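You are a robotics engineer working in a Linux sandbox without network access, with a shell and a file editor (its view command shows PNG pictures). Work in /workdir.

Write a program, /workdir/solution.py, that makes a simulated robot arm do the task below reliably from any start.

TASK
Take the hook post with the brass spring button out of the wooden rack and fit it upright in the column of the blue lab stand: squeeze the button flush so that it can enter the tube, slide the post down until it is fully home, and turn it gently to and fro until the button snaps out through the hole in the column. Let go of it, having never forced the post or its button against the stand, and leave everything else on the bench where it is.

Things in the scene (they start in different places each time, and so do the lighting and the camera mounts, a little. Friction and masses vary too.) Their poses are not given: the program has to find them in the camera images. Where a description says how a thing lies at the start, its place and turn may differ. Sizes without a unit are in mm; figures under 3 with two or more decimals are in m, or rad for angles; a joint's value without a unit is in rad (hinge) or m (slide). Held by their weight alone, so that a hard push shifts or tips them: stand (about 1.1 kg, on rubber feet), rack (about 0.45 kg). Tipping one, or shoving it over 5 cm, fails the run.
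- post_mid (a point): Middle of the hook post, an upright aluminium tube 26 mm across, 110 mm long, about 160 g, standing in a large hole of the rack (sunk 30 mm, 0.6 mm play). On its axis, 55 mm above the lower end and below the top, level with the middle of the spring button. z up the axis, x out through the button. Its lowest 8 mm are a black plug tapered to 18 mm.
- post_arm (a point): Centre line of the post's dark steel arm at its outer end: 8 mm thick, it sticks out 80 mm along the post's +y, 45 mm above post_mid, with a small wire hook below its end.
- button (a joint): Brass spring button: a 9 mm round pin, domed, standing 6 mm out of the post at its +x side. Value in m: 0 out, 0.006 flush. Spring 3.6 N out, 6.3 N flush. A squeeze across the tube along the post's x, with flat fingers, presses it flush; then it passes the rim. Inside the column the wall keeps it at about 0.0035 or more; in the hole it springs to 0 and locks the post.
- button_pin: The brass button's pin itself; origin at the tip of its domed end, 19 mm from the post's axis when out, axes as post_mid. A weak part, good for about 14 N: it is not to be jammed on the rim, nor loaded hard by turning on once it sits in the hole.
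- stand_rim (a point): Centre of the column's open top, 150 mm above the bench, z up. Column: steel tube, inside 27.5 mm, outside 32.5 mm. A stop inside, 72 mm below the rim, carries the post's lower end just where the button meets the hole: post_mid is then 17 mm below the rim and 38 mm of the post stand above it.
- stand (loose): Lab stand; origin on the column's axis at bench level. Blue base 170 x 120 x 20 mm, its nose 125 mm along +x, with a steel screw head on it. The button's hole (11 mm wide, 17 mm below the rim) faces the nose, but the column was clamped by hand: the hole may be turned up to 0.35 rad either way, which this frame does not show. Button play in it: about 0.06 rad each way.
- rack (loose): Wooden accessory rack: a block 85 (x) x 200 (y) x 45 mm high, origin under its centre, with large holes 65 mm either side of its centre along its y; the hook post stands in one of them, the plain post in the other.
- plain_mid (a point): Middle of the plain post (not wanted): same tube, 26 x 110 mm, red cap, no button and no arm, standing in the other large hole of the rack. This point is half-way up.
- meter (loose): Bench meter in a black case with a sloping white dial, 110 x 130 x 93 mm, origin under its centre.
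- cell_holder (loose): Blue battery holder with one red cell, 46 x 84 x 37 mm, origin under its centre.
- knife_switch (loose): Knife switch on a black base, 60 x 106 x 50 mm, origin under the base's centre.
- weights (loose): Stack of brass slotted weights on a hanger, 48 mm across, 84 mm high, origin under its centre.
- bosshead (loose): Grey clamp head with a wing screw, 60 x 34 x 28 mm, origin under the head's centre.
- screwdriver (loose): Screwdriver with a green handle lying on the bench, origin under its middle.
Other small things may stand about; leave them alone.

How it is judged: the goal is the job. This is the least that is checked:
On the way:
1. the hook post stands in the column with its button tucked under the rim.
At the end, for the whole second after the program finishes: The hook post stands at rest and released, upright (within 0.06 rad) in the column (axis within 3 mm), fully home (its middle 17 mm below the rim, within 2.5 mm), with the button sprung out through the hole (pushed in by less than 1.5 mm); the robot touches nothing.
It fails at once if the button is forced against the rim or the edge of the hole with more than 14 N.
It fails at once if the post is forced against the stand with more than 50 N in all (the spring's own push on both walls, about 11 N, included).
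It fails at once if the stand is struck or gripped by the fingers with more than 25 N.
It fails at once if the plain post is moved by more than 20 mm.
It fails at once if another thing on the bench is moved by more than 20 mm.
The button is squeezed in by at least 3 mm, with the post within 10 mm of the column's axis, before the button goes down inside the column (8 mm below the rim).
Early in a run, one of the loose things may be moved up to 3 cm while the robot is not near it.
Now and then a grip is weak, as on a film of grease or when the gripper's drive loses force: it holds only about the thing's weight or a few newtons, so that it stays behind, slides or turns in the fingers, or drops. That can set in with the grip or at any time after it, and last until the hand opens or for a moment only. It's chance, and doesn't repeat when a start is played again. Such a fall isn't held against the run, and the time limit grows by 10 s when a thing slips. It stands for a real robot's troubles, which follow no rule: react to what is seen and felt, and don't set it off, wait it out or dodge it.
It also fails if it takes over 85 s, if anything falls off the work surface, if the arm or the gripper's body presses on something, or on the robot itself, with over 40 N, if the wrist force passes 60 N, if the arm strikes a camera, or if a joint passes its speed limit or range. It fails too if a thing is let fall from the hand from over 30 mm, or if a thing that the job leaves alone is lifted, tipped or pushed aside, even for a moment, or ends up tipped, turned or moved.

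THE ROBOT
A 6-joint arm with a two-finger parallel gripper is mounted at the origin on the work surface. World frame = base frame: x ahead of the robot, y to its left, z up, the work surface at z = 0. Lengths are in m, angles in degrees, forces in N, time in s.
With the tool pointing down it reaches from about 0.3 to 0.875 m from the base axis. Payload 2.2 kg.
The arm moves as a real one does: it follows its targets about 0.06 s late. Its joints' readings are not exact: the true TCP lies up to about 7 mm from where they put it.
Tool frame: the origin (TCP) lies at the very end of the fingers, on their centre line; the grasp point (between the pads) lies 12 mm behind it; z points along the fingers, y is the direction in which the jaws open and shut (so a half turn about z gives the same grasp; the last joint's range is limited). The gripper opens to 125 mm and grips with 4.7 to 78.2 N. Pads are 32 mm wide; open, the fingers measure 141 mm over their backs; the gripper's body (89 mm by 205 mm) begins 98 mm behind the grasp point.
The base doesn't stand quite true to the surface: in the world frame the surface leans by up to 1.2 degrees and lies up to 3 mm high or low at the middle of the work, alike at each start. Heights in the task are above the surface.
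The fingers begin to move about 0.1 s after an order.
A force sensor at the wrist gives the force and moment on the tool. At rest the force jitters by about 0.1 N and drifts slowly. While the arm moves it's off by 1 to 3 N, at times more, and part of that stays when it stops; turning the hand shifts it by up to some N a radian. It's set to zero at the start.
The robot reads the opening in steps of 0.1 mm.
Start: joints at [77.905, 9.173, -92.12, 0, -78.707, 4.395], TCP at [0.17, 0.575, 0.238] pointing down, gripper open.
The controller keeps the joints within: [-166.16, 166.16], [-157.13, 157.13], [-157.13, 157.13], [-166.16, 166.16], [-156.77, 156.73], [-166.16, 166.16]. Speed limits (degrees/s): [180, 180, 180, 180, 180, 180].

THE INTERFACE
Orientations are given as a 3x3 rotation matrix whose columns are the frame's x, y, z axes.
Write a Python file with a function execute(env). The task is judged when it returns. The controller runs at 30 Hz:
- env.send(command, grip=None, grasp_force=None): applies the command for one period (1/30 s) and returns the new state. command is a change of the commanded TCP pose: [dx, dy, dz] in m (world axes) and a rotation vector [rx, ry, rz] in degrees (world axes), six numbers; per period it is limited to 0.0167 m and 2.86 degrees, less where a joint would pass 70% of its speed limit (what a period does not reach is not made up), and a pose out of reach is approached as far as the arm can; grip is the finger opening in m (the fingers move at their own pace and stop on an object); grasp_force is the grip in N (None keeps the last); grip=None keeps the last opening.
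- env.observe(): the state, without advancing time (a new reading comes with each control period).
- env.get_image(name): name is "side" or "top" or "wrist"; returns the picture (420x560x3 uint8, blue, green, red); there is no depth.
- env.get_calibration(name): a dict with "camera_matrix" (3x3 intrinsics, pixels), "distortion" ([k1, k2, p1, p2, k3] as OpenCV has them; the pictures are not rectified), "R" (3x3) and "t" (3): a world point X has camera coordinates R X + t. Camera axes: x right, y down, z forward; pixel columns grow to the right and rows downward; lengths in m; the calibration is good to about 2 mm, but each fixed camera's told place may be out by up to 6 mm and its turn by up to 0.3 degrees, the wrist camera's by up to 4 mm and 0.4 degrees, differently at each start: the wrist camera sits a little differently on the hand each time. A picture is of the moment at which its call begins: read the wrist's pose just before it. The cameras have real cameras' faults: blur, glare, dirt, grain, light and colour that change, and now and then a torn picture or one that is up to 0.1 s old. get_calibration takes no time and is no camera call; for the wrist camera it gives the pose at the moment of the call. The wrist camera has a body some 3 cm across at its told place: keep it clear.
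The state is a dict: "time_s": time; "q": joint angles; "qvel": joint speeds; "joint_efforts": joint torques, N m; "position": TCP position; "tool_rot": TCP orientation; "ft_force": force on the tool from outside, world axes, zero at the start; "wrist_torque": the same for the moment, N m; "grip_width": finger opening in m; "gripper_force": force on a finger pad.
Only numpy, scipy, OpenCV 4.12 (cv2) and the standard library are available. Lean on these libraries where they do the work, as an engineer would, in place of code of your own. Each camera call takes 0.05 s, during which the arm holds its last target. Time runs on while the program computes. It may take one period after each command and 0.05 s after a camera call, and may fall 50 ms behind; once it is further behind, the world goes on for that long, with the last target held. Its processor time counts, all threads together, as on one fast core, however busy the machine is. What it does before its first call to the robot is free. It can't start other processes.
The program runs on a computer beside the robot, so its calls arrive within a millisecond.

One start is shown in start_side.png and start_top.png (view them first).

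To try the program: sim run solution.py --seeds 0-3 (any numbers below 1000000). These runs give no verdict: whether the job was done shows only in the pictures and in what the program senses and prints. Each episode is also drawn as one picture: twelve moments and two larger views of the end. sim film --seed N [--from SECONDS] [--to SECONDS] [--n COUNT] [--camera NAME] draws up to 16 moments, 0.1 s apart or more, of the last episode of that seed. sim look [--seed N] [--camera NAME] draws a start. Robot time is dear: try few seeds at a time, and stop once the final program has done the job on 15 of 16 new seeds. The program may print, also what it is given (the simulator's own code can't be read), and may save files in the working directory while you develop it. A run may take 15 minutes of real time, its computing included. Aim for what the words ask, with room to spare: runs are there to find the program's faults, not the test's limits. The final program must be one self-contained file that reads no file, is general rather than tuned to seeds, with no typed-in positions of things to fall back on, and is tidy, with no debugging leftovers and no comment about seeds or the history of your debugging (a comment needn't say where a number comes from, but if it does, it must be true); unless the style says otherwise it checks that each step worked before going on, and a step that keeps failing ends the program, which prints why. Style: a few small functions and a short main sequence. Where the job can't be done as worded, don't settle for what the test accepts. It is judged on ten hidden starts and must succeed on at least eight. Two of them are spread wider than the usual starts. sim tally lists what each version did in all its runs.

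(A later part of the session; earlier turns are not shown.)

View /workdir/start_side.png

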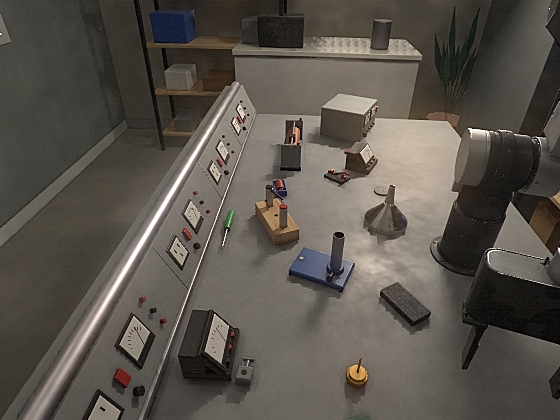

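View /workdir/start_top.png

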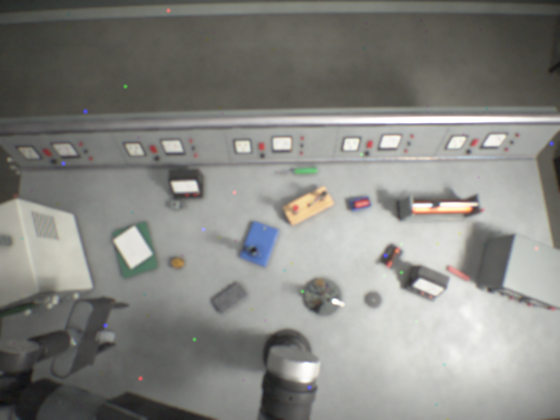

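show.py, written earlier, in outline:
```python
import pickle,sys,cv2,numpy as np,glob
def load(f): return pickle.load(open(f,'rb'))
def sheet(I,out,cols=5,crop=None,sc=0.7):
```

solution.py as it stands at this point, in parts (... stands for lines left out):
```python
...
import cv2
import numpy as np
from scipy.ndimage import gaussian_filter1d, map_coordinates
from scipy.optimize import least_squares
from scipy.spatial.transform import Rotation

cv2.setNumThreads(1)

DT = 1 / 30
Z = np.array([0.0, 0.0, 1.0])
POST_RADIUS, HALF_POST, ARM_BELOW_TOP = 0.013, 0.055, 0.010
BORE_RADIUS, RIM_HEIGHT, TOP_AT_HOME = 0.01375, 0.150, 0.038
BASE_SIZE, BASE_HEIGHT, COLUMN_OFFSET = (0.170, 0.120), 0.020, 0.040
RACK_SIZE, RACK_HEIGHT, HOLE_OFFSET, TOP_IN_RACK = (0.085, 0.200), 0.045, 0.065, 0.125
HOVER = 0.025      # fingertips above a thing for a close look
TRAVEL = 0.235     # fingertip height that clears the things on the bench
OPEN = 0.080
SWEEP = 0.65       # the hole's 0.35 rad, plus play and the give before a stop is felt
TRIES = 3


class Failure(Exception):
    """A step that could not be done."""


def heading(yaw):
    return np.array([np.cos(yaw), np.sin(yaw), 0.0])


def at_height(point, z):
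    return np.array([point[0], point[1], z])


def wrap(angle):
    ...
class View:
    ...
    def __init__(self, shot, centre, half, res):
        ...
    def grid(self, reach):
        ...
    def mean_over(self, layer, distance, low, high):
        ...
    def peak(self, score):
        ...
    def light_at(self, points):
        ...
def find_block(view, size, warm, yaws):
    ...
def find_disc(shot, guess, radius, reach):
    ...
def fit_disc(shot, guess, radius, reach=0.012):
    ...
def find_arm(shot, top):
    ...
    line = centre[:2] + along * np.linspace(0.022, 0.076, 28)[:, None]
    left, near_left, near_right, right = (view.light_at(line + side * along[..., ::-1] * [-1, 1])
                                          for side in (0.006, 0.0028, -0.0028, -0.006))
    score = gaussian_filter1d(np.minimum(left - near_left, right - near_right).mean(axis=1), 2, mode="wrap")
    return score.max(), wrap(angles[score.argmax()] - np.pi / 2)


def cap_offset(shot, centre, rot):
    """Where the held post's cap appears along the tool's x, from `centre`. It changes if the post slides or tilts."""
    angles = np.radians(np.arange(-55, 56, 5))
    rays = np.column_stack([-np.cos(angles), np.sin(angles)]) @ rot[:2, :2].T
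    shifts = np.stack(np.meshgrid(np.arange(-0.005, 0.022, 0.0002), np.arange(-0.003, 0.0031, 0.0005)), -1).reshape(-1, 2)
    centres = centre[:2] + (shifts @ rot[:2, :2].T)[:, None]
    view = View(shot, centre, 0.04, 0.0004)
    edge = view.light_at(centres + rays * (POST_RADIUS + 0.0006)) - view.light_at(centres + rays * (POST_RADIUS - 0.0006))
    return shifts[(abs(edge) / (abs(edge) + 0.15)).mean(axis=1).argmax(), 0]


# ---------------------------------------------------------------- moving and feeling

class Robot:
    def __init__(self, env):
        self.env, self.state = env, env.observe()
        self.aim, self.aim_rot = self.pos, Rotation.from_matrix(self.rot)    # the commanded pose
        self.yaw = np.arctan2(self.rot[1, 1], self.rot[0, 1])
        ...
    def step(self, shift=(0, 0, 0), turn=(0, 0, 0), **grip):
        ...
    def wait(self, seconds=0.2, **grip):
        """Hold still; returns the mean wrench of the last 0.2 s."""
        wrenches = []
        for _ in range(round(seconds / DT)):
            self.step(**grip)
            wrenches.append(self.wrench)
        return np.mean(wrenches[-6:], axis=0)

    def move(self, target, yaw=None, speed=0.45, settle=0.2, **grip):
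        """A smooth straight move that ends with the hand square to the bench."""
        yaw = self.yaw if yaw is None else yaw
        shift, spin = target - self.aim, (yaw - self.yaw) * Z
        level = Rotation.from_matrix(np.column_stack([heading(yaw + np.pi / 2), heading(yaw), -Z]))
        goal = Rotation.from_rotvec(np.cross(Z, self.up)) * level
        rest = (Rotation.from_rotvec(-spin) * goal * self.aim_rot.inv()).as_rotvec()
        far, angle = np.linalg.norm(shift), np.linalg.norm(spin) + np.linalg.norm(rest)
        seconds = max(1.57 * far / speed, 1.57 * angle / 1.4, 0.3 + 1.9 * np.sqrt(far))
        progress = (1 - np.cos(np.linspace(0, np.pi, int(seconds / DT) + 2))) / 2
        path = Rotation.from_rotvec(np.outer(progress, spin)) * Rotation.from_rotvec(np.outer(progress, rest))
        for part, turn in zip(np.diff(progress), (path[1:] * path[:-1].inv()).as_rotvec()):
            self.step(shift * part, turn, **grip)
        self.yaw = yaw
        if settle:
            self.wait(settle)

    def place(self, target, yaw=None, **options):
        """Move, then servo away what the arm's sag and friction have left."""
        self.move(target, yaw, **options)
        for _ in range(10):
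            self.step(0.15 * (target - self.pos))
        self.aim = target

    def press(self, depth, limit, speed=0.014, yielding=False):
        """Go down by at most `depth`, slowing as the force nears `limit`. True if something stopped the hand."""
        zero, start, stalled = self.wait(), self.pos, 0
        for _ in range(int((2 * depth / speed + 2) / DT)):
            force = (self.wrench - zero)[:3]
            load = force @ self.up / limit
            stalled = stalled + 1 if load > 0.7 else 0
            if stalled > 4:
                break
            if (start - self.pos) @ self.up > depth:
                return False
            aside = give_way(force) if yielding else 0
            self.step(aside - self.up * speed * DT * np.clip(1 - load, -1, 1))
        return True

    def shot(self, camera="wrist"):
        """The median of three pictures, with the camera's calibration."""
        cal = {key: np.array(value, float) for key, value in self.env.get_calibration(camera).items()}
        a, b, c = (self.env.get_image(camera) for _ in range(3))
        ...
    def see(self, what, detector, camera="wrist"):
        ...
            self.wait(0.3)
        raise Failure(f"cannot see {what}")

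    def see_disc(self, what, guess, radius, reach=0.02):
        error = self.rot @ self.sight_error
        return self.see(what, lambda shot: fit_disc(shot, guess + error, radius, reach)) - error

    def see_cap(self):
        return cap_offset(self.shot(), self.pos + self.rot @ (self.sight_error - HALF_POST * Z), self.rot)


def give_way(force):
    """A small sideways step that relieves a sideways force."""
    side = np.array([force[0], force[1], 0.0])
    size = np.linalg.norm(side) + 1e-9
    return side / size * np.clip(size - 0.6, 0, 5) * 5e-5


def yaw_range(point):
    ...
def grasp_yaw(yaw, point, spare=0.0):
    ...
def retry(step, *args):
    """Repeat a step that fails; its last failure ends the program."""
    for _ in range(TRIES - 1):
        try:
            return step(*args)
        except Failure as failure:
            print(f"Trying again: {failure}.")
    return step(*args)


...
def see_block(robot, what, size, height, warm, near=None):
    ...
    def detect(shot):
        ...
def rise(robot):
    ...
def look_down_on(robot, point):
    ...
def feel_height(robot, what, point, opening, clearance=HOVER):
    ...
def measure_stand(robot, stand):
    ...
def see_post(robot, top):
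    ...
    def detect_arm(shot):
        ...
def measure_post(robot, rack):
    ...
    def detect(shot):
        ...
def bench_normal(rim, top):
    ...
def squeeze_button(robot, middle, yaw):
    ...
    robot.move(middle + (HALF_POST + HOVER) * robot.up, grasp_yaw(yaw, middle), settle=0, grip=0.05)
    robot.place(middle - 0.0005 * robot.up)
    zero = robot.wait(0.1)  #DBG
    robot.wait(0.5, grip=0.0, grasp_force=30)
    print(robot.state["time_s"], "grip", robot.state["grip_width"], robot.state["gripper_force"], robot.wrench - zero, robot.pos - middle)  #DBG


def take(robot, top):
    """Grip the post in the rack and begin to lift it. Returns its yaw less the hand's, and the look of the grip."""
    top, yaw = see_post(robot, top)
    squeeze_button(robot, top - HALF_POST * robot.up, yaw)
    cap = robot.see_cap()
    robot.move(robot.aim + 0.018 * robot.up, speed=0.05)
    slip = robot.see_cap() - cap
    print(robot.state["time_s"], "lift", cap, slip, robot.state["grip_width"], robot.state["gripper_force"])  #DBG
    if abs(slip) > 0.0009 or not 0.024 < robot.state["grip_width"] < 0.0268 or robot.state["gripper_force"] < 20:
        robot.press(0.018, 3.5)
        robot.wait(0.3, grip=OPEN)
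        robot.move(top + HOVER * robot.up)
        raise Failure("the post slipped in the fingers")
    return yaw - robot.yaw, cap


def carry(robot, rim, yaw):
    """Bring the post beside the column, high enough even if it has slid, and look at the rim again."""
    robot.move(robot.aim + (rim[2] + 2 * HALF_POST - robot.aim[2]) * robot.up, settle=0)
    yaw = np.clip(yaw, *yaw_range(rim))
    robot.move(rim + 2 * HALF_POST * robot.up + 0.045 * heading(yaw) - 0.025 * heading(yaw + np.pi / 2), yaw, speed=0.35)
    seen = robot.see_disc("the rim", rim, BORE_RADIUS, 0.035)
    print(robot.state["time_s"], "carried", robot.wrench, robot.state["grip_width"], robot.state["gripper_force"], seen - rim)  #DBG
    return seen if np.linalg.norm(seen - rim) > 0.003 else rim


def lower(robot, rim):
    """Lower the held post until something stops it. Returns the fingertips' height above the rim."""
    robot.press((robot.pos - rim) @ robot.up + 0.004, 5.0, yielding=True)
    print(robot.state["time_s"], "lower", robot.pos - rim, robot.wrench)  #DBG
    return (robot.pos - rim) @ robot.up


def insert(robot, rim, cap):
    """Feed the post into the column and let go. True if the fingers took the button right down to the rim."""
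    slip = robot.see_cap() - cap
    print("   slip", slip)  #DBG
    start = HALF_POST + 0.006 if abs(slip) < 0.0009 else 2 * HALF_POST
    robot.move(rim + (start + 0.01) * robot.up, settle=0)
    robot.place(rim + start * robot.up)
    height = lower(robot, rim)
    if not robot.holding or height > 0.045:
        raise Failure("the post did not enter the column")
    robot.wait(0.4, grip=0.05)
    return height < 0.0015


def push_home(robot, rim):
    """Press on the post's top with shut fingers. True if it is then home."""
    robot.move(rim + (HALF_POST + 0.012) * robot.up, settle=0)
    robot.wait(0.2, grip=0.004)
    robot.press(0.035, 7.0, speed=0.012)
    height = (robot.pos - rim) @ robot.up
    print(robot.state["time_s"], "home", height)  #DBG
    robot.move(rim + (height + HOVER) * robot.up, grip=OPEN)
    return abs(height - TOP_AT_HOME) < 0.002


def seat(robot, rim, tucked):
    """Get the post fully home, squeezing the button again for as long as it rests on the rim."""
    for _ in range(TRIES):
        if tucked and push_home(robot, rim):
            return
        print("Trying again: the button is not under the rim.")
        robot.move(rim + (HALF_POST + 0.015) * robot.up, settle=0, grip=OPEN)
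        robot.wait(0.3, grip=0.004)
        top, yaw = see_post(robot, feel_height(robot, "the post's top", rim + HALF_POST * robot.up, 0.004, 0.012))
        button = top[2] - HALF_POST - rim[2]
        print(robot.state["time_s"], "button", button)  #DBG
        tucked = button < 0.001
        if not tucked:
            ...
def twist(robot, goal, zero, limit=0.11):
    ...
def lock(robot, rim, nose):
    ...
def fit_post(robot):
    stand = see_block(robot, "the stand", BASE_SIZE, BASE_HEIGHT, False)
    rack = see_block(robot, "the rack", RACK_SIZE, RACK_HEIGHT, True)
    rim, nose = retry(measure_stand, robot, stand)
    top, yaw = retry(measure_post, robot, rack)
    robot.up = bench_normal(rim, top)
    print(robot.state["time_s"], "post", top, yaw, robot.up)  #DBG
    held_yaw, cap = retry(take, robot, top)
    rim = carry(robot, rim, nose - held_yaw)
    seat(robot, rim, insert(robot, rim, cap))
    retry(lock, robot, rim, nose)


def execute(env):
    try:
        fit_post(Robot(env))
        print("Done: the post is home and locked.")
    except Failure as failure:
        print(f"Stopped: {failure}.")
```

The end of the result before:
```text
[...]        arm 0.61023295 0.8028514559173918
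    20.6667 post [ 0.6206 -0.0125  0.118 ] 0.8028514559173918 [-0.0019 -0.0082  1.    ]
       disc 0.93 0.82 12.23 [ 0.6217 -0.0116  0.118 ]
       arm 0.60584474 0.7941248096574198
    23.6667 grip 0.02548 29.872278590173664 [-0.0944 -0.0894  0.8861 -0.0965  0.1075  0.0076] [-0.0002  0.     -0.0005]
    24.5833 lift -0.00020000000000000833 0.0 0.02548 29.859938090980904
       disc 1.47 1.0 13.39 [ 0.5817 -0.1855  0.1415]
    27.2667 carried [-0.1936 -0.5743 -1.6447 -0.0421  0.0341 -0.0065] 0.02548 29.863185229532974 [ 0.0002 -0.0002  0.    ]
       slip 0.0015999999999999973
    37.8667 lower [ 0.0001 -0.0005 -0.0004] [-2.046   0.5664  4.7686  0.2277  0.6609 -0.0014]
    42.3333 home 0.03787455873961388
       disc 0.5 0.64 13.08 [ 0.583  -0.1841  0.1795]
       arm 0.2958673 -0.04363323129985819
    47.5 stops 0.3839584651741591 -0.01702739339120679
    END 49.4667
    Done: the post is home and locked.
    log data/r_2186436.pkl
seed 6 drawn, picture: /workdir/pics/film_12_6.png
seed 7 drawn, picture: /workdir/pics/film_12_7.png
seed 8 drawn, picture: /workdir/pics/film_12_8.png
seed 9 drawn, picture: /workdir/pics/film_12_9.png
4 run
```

```bash
cd /workdir; cat > t3.py <<'E'
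from show import *
from solution import *
runs={'2185458':(-.0027,.0003),'2185419':(-.0008,-.0007),'2186368':(-.0019,.001),'2186035':(-.0013,-.0011),'2186094':(-.0019,-.0015),'2186436':(-.0002,.0013)}
T=[]
for f,e in runs.items():
    S,I=load('data/r_%s.pkl'%f); col=[]
    ks=[k for k in range(0,len(I),3) if I[k][0]=='wrist' and 0.024<I[k][1]['grip_width']<0.028]
    for k in (ks[0]-3,ks[1],ks[-1]):
        n,st,c,im=I[k]; im=np.median([x[3] for x in I[k:k+3]],axis=0); 
        crop=im[170:330,260:370]; crop=(255*(crop/np.percentile(crop,99.5)).clip(0,1)**0.6).astype('uint8'); crop=cv2.resize(crop,None,fx=3,fy=3,interpolation=cv2.INTER_CUBIC)
        if k!=ks[0]-3:
          R=st['tool_rot']; a=np.radians(np.arange(0,360,15))
          for z,r in ((-0.055,0.013),(0.047,0.013),(0.055,0.009)):
            P=st['position']+(np.c_[r*np.cos(a)+e[0],r*np.sin(a)+e[1],a*0+z])@R.T
            uv=cv2.projectPoints(P,cv2.Rodrigues(c['R'])[0],c['t'],c['camera_matrix'],c['distortion'])[0][:,0]
            for u in uv: cv2.circle(crop,(int((u[0]-260+.5)*3),int((u[1]-170+.5)*3)),1,(0,255,0) if r>0.01 else (0,0,255),-1)
        col.append(crop)
    T.append(np.vstack(col))
cv2.imwrite('a.png',np.hstack(T))
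plot(load('data/r_2185458.pkl')[0],28,36,'b.png')
E
python3 t3.py
```

View /workdir/a.png

View /workdir/b.png

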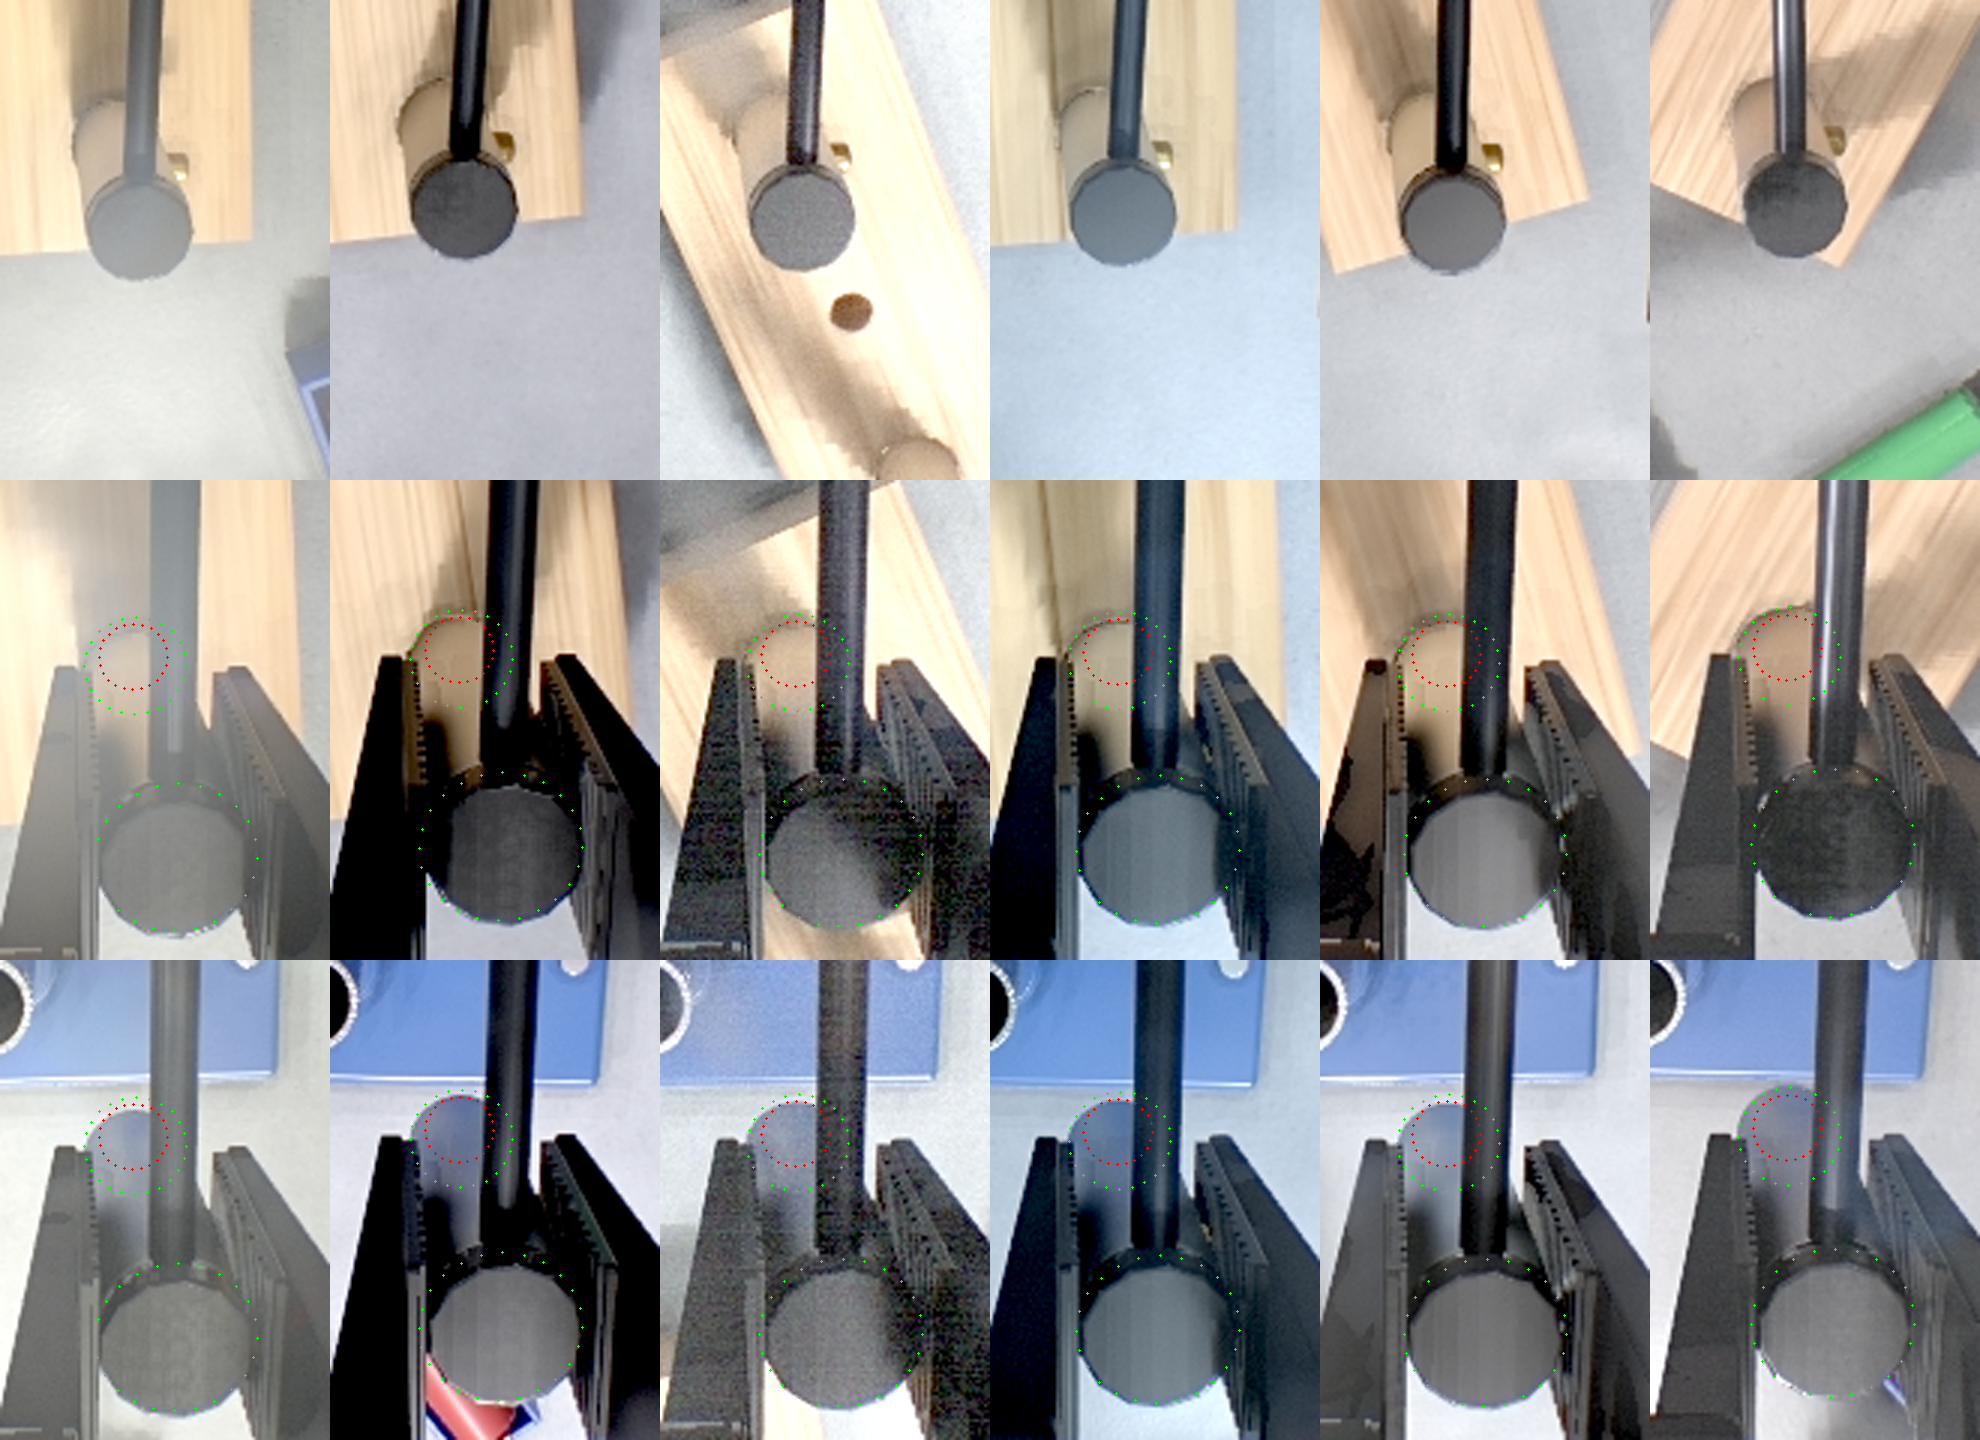

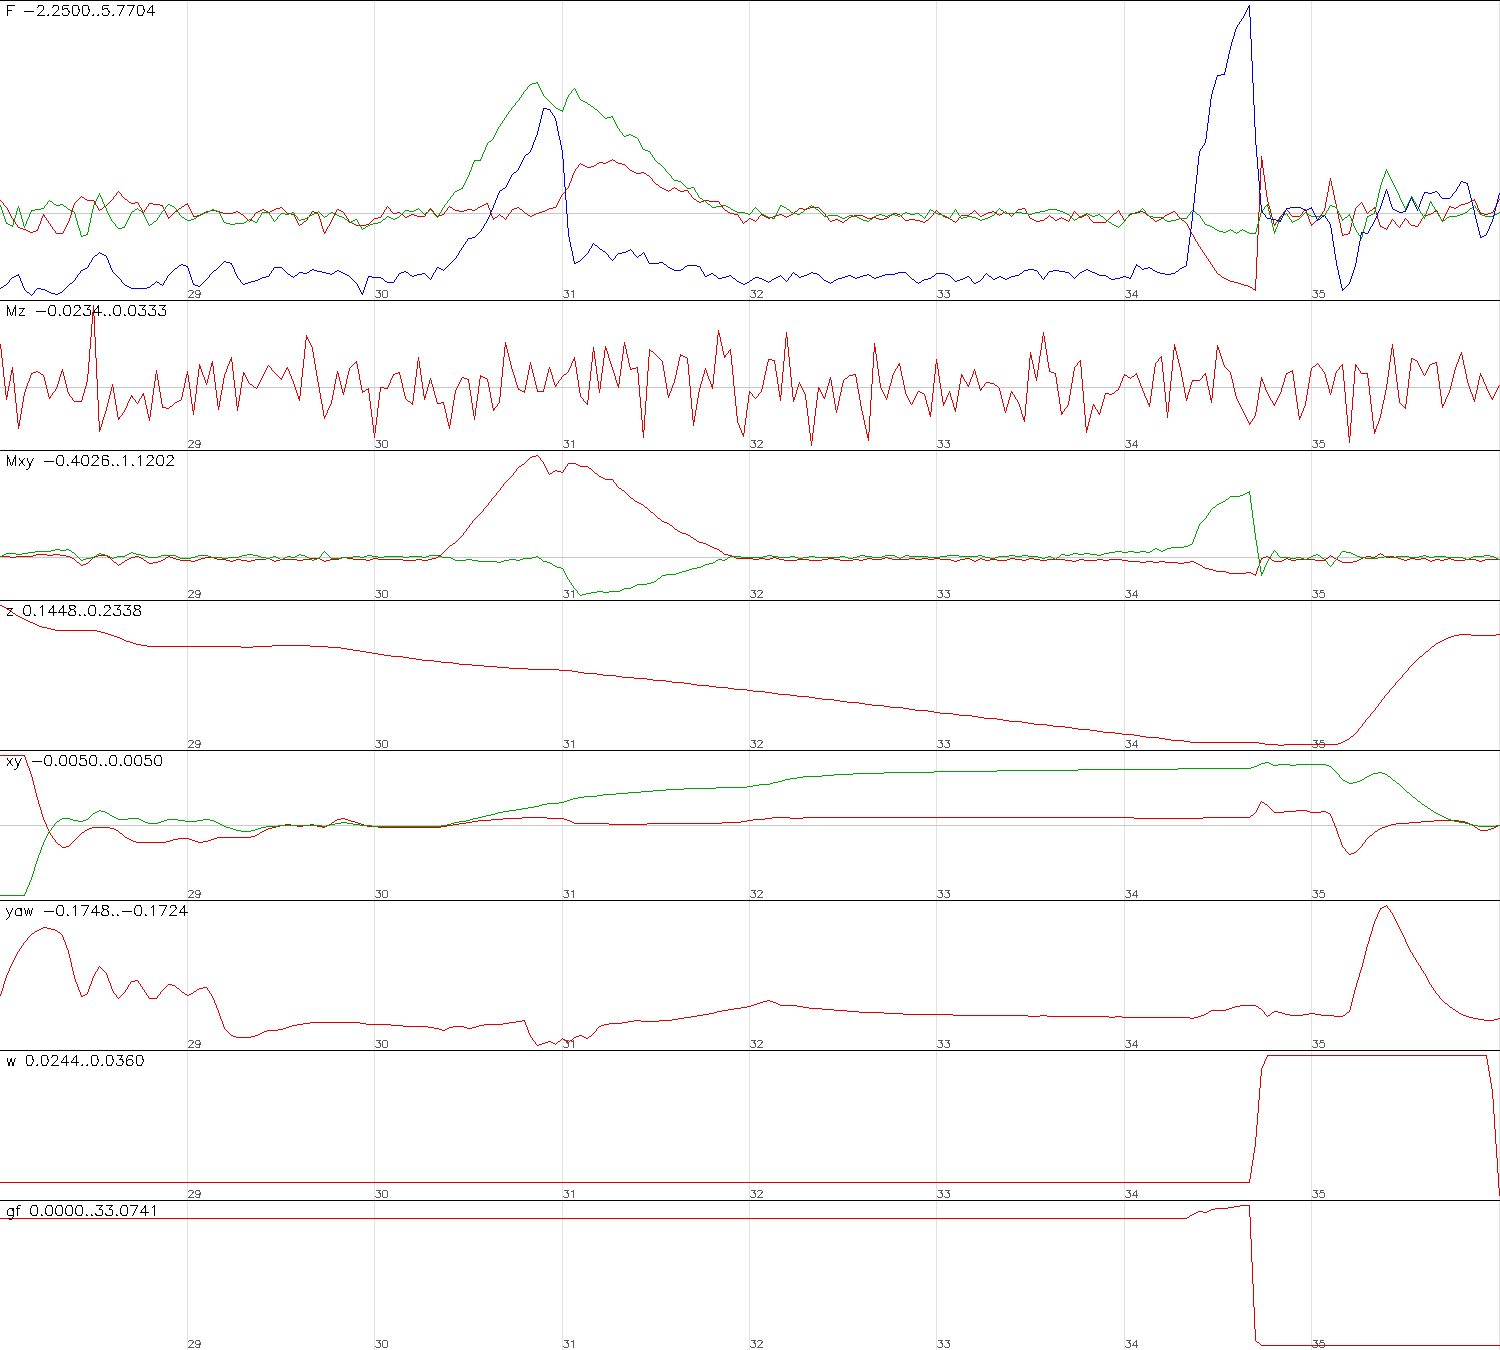

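```bash
cd /workdir; cat > t4.py <<'E'
from show import *
from solution import *
def arc_offset(shot, centre, rot, arc, span, soft=0.15):
    angles = np.radians(np.arange(*arc, 5))
    rays = np.column_stack([np.cos(angles), np.sin(angles)]) @ rot[:2, :2].T
    shifts = np.stack(np.meshgrid(np.arange(*span, 0.0002), np.arange(-0.002, 0.0021, 0.0005)), -1).reshape(-1, 2)
    centres = centre[:2] + (shifts @ rot[:2, :2].T)[:, None]
    view = View(shot, centre, 0.04, 0.0004)
    edge = view.light_at(centres + rays * (POST_RADIUS + 0.0006)) - view.light_at(centres + rays * (POST_RADIUS - 0.0006))
    sc=abs((edge / (abs(edge) + soft)).mean(axis=1)); i=sc.argmax()
    return np.round([*shifts[i]*1000, sc[i], sc[abs(shifts[:,0]-shifts[i,0])>0.002].max()],2).tolist()
runs={'2180173':(-.0018,-.003),'2182470':(-0.0011,0.0002),'2182571':(-0.0028,0.0009),'2182758':(0.0008,0.0002),'2182818':(0.0036,-0.0007),'2185458':(-.0027,.0003),'2185419':(-.0008,-.0007),'2186368':(-.0019,.001),'2186035':(-.0013,-.0011),'2186094':(-.0019,-.0015),'2186436':(-.0002,.0013)}
for f,e in runs.items():
    S,I=load('data/r_%s.pkl'%f)
    ks=[k for k in range(0,len(I),3) if I[k][0]=='wrist' and 0.024<I[k][1]['grip_width']<0.028 and I[k][1]['time_s']<36]
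    print(f)
    for k in ks:
        n,st,c,im=I[k]; im=np.median([x[3] for x in I[k:k+3]],axis=0).astype(np.float32); R=st['tool_rot']
        print('  ',round(st['time_s'],1),arc_offset((im,c),st['position']+R@np.r_[e,0.047],R,(-70,16),(-0.012,0.016)),arc_offset((im,c),st['position']+R@np.r_[e,-0.055],R,(125,236),(-0.005,0.022)))
E
python3 t4.py
```

```text
2180173
   29.4 [-8.2, 0.0, 0.52, 0.42] [1.0, 0.0, 0.86, 0.25]
   31.2 [5.4, -2.0, 0.83, 0.79] [1.0, 0.0, 0.89, 0.25]
   35.4 [-0.8, -0.5, 0.62, 0.37] [1.2, 0.0, 0.89, 0.37]
2182470
   20.3 [-5.8, 1.0, 0.61, 0.5] [1.6, 0.0, 0.86, 0.35]
   21.4 [-0.8, 0.0, 0.55, 0.43] [5.8, -1.0, 0.86, 0.32]
   24.2 [1.4, -1.5, 0.64, 0.45] [4.6, 0.0, 0.48, 0.42]
2182571
   19.4 [-7.4, 1.0, 0.52, 0.45] [1.4, -1.0, 0.72, 0.22]
   20.4 [-1.6, -1.0, 0.46, 0.29] [1.2, -1.0, 0.7, 0.19]
   23.6 [-1.6, -1.5, 0.63, 0.35] [1.4, -1.0, 0.76, 0.24]
2182758
   18.9 [-6.8, 0.0, 0.57, 0.52] [3.0, -0.5, 0.76, 0.24]
   19.9 [-0.2, -1.0, 0.81, 0.56] [3.0, -0.5, 0.73, 0.29]
   22.9 [-0.4, -1.5, 0.62, 0.33] [3.0, -1.0, 0.81, 0.25]
2182818
   20.2 [-4.0, 2.0, 0.61, 0.55] [2.4, 1.0, 0.89, 0.29]
   21.3 [1.0, 0.5, 0.69, 0.51] [2.4, 1.0, 0.89, 0.33]
   24.2 [0.2, 0.5, 0.75, 0.46] [2.6, 1.0, 0.88, 0.22]
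2185458
   22.8 [-9.0, 0.5, 0.57, 0.49] [-0.8, 0.0, 0.73, 0.23]
   23.8 [-4.4, 0.0, 0.35, 0.23] [-0.8, 0.0, 0.71, 0.17]
   27.2 [-3.4, -0.5, 0.68, 0.29] [-0.6, 0.0, 0.75, 0.22]
   27.4 [-3.4, -0.5, 0.71, 0.32] [-0.8, 0.0, 0.77, 0.22]
2185419
   23.9 [-7.6, 2.0, 0.5, 0.43] [-0.4, 1.0, 0.84, 0.4]
   24.8 [-2.2, -2.0, 0.61, 0.48] [-0.4, 1.0, 0.85, 0.44]
   28.1 [-1.4, 0.0, 0.78, 0.37] [-0.0, 0.5, 0.69, 0.29]
   28.2 [-1.4, -0.5, 0.78, 0.35] [-0.0, 0.5, 0.69, 0.27]
2186368
   22.8 [-6.6, 1.0, 0.5, 0.49] [-0.6, 0.0, 0.75, 0.26]
   23.7 [-3.6, -0.5, 0.52, 0.45] [-0.4, 0.0, 0.75, 0.39]
   26.3 [-2.2, -1.0, 0.74, 0.28] [-0.2, 0.0, 0.84, 0.36]
   26.5 [-2.0, -0.5, 0.74, 0.25] [-0.2, 0.0, 0.83, 0.36]
2186035
   23.2 [-9.0, 0.0, 0.59, 0.39] [-0.4, -0.5, 0.79, 0.3]
   24.1 [-3.2, -0.5, 0.64, 0.42] [-0.4, -0.5, 0.79, 0.31]
   27.1 [-2.2, -0.5, 0.73, 0.28] [-0.4, -0.5, 0.79, 0.3]
   27.2 [-2.2, -0.5, 0.73, 0.28] [-0.4, -0.5, 0.8, 0.28]
2186094
   22.2 [-8.0, 0.0, 0.63, 0.52] [-0.2, -0.5, 0.78, 0.27]
   23.1 [-2.6, -0.5, 0.65, 0.54] [-0.2, -0.5, 0.77, 0.28]
   26.3 [-2.6, -0.5, 0.73, 0.25] [-0.2, -0.5, 0.8, 0.36]
   26.5 [-2.6, -0.5, 0.74, 0.25] [-0.2, -0.5, 0.8, 0.35]
2186436
   23.7 [-5.0, 0.5, 0.67, 0.45] [-0.2, 0.0, 0.86, 0.5]
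   24.6 [0.4, -1.0, 0.72, 0.46] [-0.2, 0.0, 0.86, 0.5]
   27.3 [0.6, -0.5, 0.63, 0.49] [0.6, 1.0, 0.45, 0.2]
   27.4 [0.8, 0.0, 0.67, 0.52] [0.4, 1.0, 0.47, 0.2]
```

```bash
cd /workdir; python3 - <<'E'
s=open('solution.py').read()
def cut(a,b,new):
    global s
    i=s.index(a); j=s.index(b,i); s=s[:i]+new+s[j:]
def rep(a,b):
    global s
    assert s.count(a)==1,a
    s=s.replace(a,b)
cut('def cap_offset','# ---------------------------------------------------------------- moving','''def arc_offset(shot, centre, rot, arc, span):
    """How far along the tool's x from `centre` an arc (in degrees) of the held post's outline appears."""
    angles = np.radians(np.arange(*arc, 5))
    rays = np.column_stack([np.cos(angles), np.sin(angles)]) @ rot[:2, :2].T
    shifts = np.mgrid[span[0]:span[1]:0.0002, -0.002:0.0021:0.0005].reshape(2, -1).T
    centres = centre[:2] + (shifts @ rot[:2, :2].T)[:, None]
    view = View(shot, centre, 0.04, 0.0004)
    outside, inside = (view.light_at(centres + rays * (POST_RADIUS + side)) for side in (0.0006, -0.0006))
    edge = outside - inside
    return shifts[abs((edge / (abs(edge) + 0.15)).mean(axis=1)).argmax(), 0]


''')
cut('    def see_cap','\n\ndef give_way','''    def see_held_post(self):
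        """Where the held post's cap and foot appear along the tool's x."""
        shot, axis = self.shot(), self.pos + self.rot @ self.sight_error
        return (arc_offset(shot, axis - HALF_POST * self.rot[:, 2], self.rot, (125, 236), (-0.008, 0.022)),
                arc_offset(shot, axis + (HALF_POST - PLUG) * self.rot[:, 2], self.rot, (-70, 16), (-0.014, 0.016)))
''')
rep('POST_RADIUS, HALF_POST, ARM_BELOW_TOP = 0.013, 0.055, 0.010','POST_RADIUS, HALF_POST, PLUG, ARM_BELOW_TOP = 0.013, 0.055, 0.008, 0.010')
rep('''    def move(self, target, yaw=None, speed=0.45, settle=0.2, **grip):
        """A smooth straight move that ends with the hand square to the bench."""''','''    def move(self, target, yaw=None, pitch=0.0, speed=0.45, settle=0.2, **grip):
        """A smooth straight move. The hand ends square to the bench, but for `pitch` about its jaws' axis."""''')
rep('goal = Rotation.from_rotvec(np.cross(Z, self.up)) * level','goal = Rotation.from_rotvec(np.cross(Z, self.up)) * level * Rotation.from_rotvec([0, pitch, 0])')
rep('''        for _ in range(10):
            self.step(0.15 * (target - self.pos))''','''        for _ in range(9):
            self.step(0.15 * (target - self.pos))''')
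cut('    def press','    def shot','''    def press(self, depth, limit, speed=0.014, yielding=False):
        """Go down by at most `depth`, slowing as the force nears `limit`. True if something stopped the hand."""
        zero, start, stalled = self.wait(), self.pos, 0
        while stalled < (20 if yielding else 5):
            force = (self.wrench - zero)[:3]
            load = force @ self.up / limit
            stalled = stalled + 1 if load > 0.7 else max(0, stalled - 1)
            if (start - self.pos) @ self.up > depth:
                return False
            aside = give_way(force) if yielding else 0
            self.step(aside - self.up * speed * DT * np.clip(1 - load, -1, 1))
        return True

''')
rep('np.clip(size - 0.6, 0, 5) * 5e-5','np.clip(size - 0.5, 0, 4) * 9e-5')
cut('def take','def push_home','''def take(robot, top):
    """Grip the post in the rack and begin to lift it. Returns its yaw less the hand's, and where its cap appears."""
    top, yaw = see_post(robot, top)
    squeeze_button(robot, top - HALF_POST * robot.up, yaw)
    cap, _ = robot.see_held_post()
    robot.move(robot.aim + 0.018 * robot.up, speed=0.05, settle=0.1)
    slipped = abs(robot.see_held_post()[0] - cap) > SLIP
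    print(robot.state["time_s"], "lift", cap, slipped, robot.state["grip_width"], robot.state["gripper_force"])  #DBG
    if slipped or not robot.holding or robot.state["gripper_force"] < 20:
        robot.press(0.018, 3.5)
        robot.wait(0.3, grip=OPEN)
        robot.move(top + HOVER * robot.up)
        raise Failure("the post slipped in the fingers")
    return yaw - robot.yaw, cap


def post_in_hand(robot, cap_at_grip):
    """How far the post has slid, and how far its top and its foot are off the tool's axis, along the tool's x.

    Seen from the wrist camera, a slide seems to shift the cap by 0.55 of its length and the foot by 0.24.
    A tilt about the pads shifts the cap by 0.4 of what it shifts the foot, the other way."""
    cap, foot = robot.see_held_post()
    cap -= cap_at_grip
    print("   in hand", cap, foot)  #DBG
    if abs(cap) < SLIP:
        return 0.0, 0.0, np.clip(foot, -0.0045, 0.002)
    slide = max(0.0, (cap + 0.4 * foot) / (0.55 + 0.4 * 0.24))
    return slide, cap - 0.55 * slide, foot - 0.24 * slide


def lower(robot, rim):
    """Lower the held post until something stops it. Returns the fingertips' height above the rim."""
    robot.press((robot.pos - rim) @ robot.up + 0.004, 5.0, yielding=True)
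    print(robot.state["time_s"], "lower", robot.pos - rim, robot.wrench)  #DBG
    return (robot.pos - rim) @ robot.up


def insert(robot, rim, yaw, cap_at_grip):
    """Carry the post to the column, high enough even if it slides, feed it in and let go.

    Returns the rim, seen afresh, and whether the fingers took the button right down to it."""
    yaw = np.clip(yaw, *yaw_range(rim))
    across = heading(yaw + np.pi / 2)
    robot.move(robot.aim + (rim[2] + 2 * HALF_POST - robot.aim[2]) * robot.up, settle=0)
    robot.move(rim + 2 * HALF_POST * robot.up + 0.045 * heading(yaw) - 0.025 * across, yaw, speed=0.4)
    if not robot.holding:
        raise Dropped("the post fell out of the fingers")
    seen = robot.see_disc("the rim", rim, BORE_RADIUS, 0.035)
    print(robot.state["time_s"], "carried", robot.wrench, robot.state["grip_width"], robot.state["gripper_force"], seen - rim)  #DBG
    if np.linalg.norm(seen - rim) > 0.003:
        rim = seen
    slide, top, foot = post_in_hand(robot, cap_at_grip)
    slope = (foot - top) / (2 * HALF_POST - PLUG)
    centred = rim - across * (top + slope * (HALF_POST - slide))
    start = HALF_POST + min(0.006 + 2 * slide, HALF_POST)
    robot.place(centred + start * robot.up, pitch=-np.arctan(slope), speed=0.15, settle=0.1)
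    height = lower(robot, rim)
    if not robot.holding and height > 0.0015:
        raise Dropped("the post fell out of the fingers")
    if height > min(0.047, 0.03 + slide):
        raise Failure("the post did not enter the column")
    robot.wait(0.4, grip=0.05)
    return rim, height < 0.0015


''')
rep('''    rim = carry(robot, rim, nose - held_yaw)
    seat(robot, rim, insert(robot, rim, cap))
''','''    rim, tucked = retry(insert, robot, rim, nose - held_yaw, cap)
    seat(robot, rim, tucked)
''')
rep('TRIES = 3\n','SLIP = 0.0011      # a shift of the held post\'s cap that counts as a slip\nTRIES = 3\n')
rep('''    """A step that could not be done."""
''','''    """A step that could not be done."""


class Dropped(Exception):
    """The post has left the fingers on its way to the column."""
''')
rep('except Failure as failure:\n        print(f"Stopped','except (Failure, Dropped) as failure:\n        print(f"Stopped')
open('solution.py','w').write(s)
E
cat solution.py devend.py logwrap.py > dev.py; sim run dev.py --seeds 7-8 | grep -v -e '  disc' -e '  block' -e '  arm';  sim run dev.py --seeds 10-13 | grep -v -e '  disc' -e '  block' -e '  arm'
```

```text
seed 7: ran (49.08 s)
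  peaks (forces smoothed over 0.04 s; joint_speed as a share of its limit): {'wrist_N': 6.99, 'joint_speed': 0.44}
  printed:
    12.15 rim [ 0.506  -0.1317  0.1435] -0.17453292519943295 [-0.0013 -0.0011 -0.    ]
       posts [(0.5020022392272949, np.float32(0.6176622), np.float64(-0.13089969389957457), array([0.5665, 0.1682, 0.125 ])), (0.022762298583984375, np.float32(0.014369755), np.float64(2.9583330821303884), array([0.5675, 0.3048, 0.125 ]))]
    20.2333 post [0.5689 0.1696 0.1215] -0.15707963267948966 [-0.0019 -0.0093  1.    ]
    23.2 grip 0.02548 30.011625380138867 [-0.1772  0.261   1.2644  0.0648  0.0417 -0.0034] [-0.0002  0.0005 -0.0005]
    24.0167 lift -0.0007999999999999995 False 0.02548 30.001718105841064
    26.8667 carried [ 0.1353 -0.2764 -1.3017 -0.04    0.0121  0.0124] 0.02548 30.001544451702102 [-0.0001 -0.0009  0.    ]
       in hand 0.0005999999999999998 -0.0022000000000000006
    33.8333 lower [ 0.0006  0.0014 -0.0003] [ 0.1525 -0.2188  3.5225 -0.0024  0.0586  0.0028]
    38.4667 home 0.037937039123916425
    43.6667 stops 0.14225556439491877 -0.24905913592260204
    END 45.6333
    Done: the post is home and locked.
    log data/r_2188308.pkl
seed 8: ran (48.48 s)
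  peaks (forces smoothed over 0.04 s; joint_speed as a share of its limit): {'wrist_N': 6.93, 'joint_speed': 0.44}
  printed:
    10.75 rim [0.4812 0.1699 0.1483] 0.22689280275926282 [-0.0018 -0.0014 -0.    ]
       posts [(0.6516618728637695, np.float32(0.7703867), np.float64(-0.1658062789394612), array([ 0.5429, -0.2155,  0.125 ])), (-0.010057926177978516, np.float32(0.08918169), np.float64(-2.9670597283903604), array([ 0.5191, -0.0885,  0.125 ]))]
    19.3333 post [ 0.5453 -0.2158  0.1162] -0.1658062789394612 [ 0.003  -0.018   0.9998]
    22.3333 grip 0.02548 29.881080767786372 [-0.7204  0.3599  2.1605  0.1584  0.2476 -0.0162] [-0.0002  0.0003 -0.0005]
    23.15 lift -0.0017999999999999995 False 0.02548 29.86763686675161
    26.1 carried [ 0.1327  0.3962 -1.802   0.0365  0.0219  0.0076] 0.02548 29.868687761236856 [0.0001 0.0001 0.    ]
       in hand -0.00020000000000000052 -0.004399999999999999
    33.1 lower [-0.0005  0.0025 -0.0002] [ 0.8091  0.0705  2.8485 -0.0678 -0.0355  0.0164]
    37.6333 home 0.03780672280039411
    43.1 stops 0.1894764333755682 -0.1897899912288732
    END 45.0333
    Done: the post is home and locked.
    log data/r_2188317.pkl
seed 7 drawn, picture: /workdir/pics/film_14_7.png
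seed 8 drawn, picture: /workdir/pics/film_14_8.png
2 run
seed 10: ran (70.38 s, 0.06 s of it while the program computed)
  peaks (forces smoothed over 0.04 s; joint_speed as a share of its limit): {'wrist_N': 6.84, 'joint_speed': 0.45}
  printed:
    12.4167 rim [ 0.4494 -0.246   0.1427] -0.12217304763960306 [-0.0018 -0.0032 -0.    ]
       posts [(0.7744712829589844, np.float32(0.7706276), np.float64(0.4276056667386108), array([0.5726, 0.0041, 0.125 ])), (0.006283760070800781, np.float32(0.12936538), np.float64(2.888519912050615), array([0.5854, 0.1269, 0.125 ]))]
    20.5333 post [0.5756 0.0049 0.119 ] 0.39269908169872414 [-0.0021 -0.0042  1.    ]
    23.5 grip 0.02548 29.822201300667075 [ 0.0378 -0.5091  0.5733 -0.1769  0.0445 -0.0179] [-0.0002  0.0001 -0.0005]
    24.3167 lift 0.0005999999999999998 False 0.02548 29.811767363821673
    27.1 carried [-0.1679 -0.7663 -1.849  -0.0424  0.0264 -0.0075] 0.02548 29.81284542861431 [ 0.0001 -0.0014  0.    ]
       in hand 0.0005999999999999998 -0.0001999999999999988
    34.1 lower [ 0.0001 -0.     -0.0004] [ 0.3375 -0.5162  3.0096  0.0283  0.0143  0.0129]
    38.6 home 0.037919705710002506
    Trying again: the button did not snap out.
    Trying again: the button did not snap out.
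    64.9 stops 0.3222555786013754 -0.07613023273839613
    END 66.8667
    Done: the post is home and locked.
    log data/r_2189833.pkl
seed 11: ran (49.68 s)
  peaks (forces smoothed over 0.04 s; joint_speed as a share of its limit): {'wrist_N': 6.83, 'joint_speed': 0.46}
  printed:
    12.3833 rim [ 0.4087 -0.2025  0.144 ] -0.12217304763960306 [-0.0031  0.0015  0.    ]
       posts [(0.12225151062011719, np.float32(0.055920456), np.float64(0.07853981633974483), array([0.4905, 0.0192, 0.125 ])), (0.9177684783935547, np.float32(0.66965944), np.float64(-0.3577924966588375), array([0.4845, 0.1398, 0.125 ]))]
    20.4667 post [0.4848 0.1443 0.1225] -0.34906585039886595 [-0.0021 -0.0096  1.    ]
    23.4 grip 0.02548 29.878631581595982 [-0.7611  0.1325  2.1454  0.0076  0.2068 -0.0001] [-0.0003  0.0001 -0.0004]
    24.2167 lift 0.0010000000000000009 False 0.02548 29.863003793034295
    27.1667 carried [ 0.0032 -0.2698 -1.5487 -0.0454  0.0037  0.0017] 0.02548 29.86307624329129 [ 0.0006 -0.001   0.    ]
       in hand 0.0 -0.002
    34.1333 lower [ 0.0001  0.0011 -0.0004] [ 0.064  -0.5222  3.4663 -0.0586  0.0552  0.0103]
    38.6667 home 0.03793316700679118
    44.3667 stops 0.027136339555766664 -0.3004010927124915
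    END 46.2333
    Done: the post is home and locked.
    log data/r_2189227.pkl
seed 12: ran (48.82 s)
  peaks (forces smoothed over 0.04 s; joint_speed as a share of its limit): {'wrist_N': 6.87, 'joint_speed': 0.44}
  printed:
    12.1833 rim [ 0.5257 -0.1047  0.1436] -0.22689280275926282 [-0.     -0.0008 -0.    ]
       posts [(1.071058988571167, np.float32(0.916942), np.float64(-0.09599310885968837), array([0.5759, 0.2145, 0.125 ])), (-0.01632070541381836, np.float32(0.08735411), np.float64(-2.923426497090502), array([0.5501, 0.3445, 0.125 ]))]
    20.2 post [0.577  0.2131 0.1219] -0.14835298641951766 [-0.0016 -0.0101  0.9999]
    23.1333 grip 0.02548 29.97951281195583 [-0.2416  0.2642  0.8417  0.0529  0.0546  0.0113] [-0.0002  0.0001 -0.0005]
    23.95 lift 0.00040000000000000105 False 0.02548 29.96767396264204
    26.8333 carried [-0.1472 -0.4441 -1.5701 -0.0538 -0.0075 -0.0133] 0.02548 29.96876467331731 [-0.0005 -0.0002  0.    ]
       in hand 0.0005999999999999998 -0.0003999999999999993
    33.8667 lower [ 0.0005  0.0006 -0.0003] [ 0.0683 -0.0874  2.9109 -0.0048 -0.0005  0.0116]
    38.2667 home 0.03786820045360234
    43.4333 stops 0.4729515640430574 0.09396033015819544
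    END 45.3667
    Done: the post is home and locked.
    log data/r_2189216.pkl
seed 13: ran (49.22 s, 0.07 s of it while the program computed)
  peaks (forces smoothed over 0.04 s; joint_speed as a share of its limit): {'wrist_N': 6.98, 'joint_speed': 0.44}
  printed:
    12.3167 rim [ 0.5895 -0.1426  0.142 ] 0.17453292519943295 [-0.0006  0.0019  0.    ]
       posts [(0.8013362884521484, np.float32(0.9004548), np.float64(0.061086523819801286), array([0.5883, 0.199 , 0.125 ])), (0.06598138809204102, np.float32(0.21166997), np.float64(-2.9757863746503315), array([0.5737, 0.331 , 0.125 ]))]
    20.4333 post [0.5868 0.1982 0.1215] 0.02617993877991509 [ 0.0001 -0.0133  0.9999]
    23.3333 grip 0.02548 29.808830154215684 [-0.6468  0.025   1.6561  0.0502  0.2256 -0.0015] [-0.0003  0.0001 -0.0005]
    24.15 lift -0.0014000000000000002 False 0.02548 29.79374845908751
    27.0667 carried [ 0.2991 -0.4059 -1.553  -0.0645  0.0015 -0.0007] 0.02548 29.794774258771213 [ 0.0004 -0.0001  0.    ]
       in hand 0.0004000000000000002 -0.002
    34.0333 lower [-0.0001  0.0014 -0.0004] [ 0.6379 -0.7178  3.0379 -0.1719 -0.0578  0.0057]
    38.5667 home 0.037794400728533746
    43.8 stops 0.26647950064766446 -0.09348709667894523
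    END 45.7
    Done: the post is home and locked.
    log data/r_2189158.pkl
seed 10 drawn, picture: /workdir/pics/film_18_10.png
seed 11 drawn, picture: /workdir/pics/film_18_11.png
seed 12 drawn, picture: /workdir/pics/film_18_12.png
seed 13 drawn, picture: /workdir/pics/film_18_13.png
4 run
```

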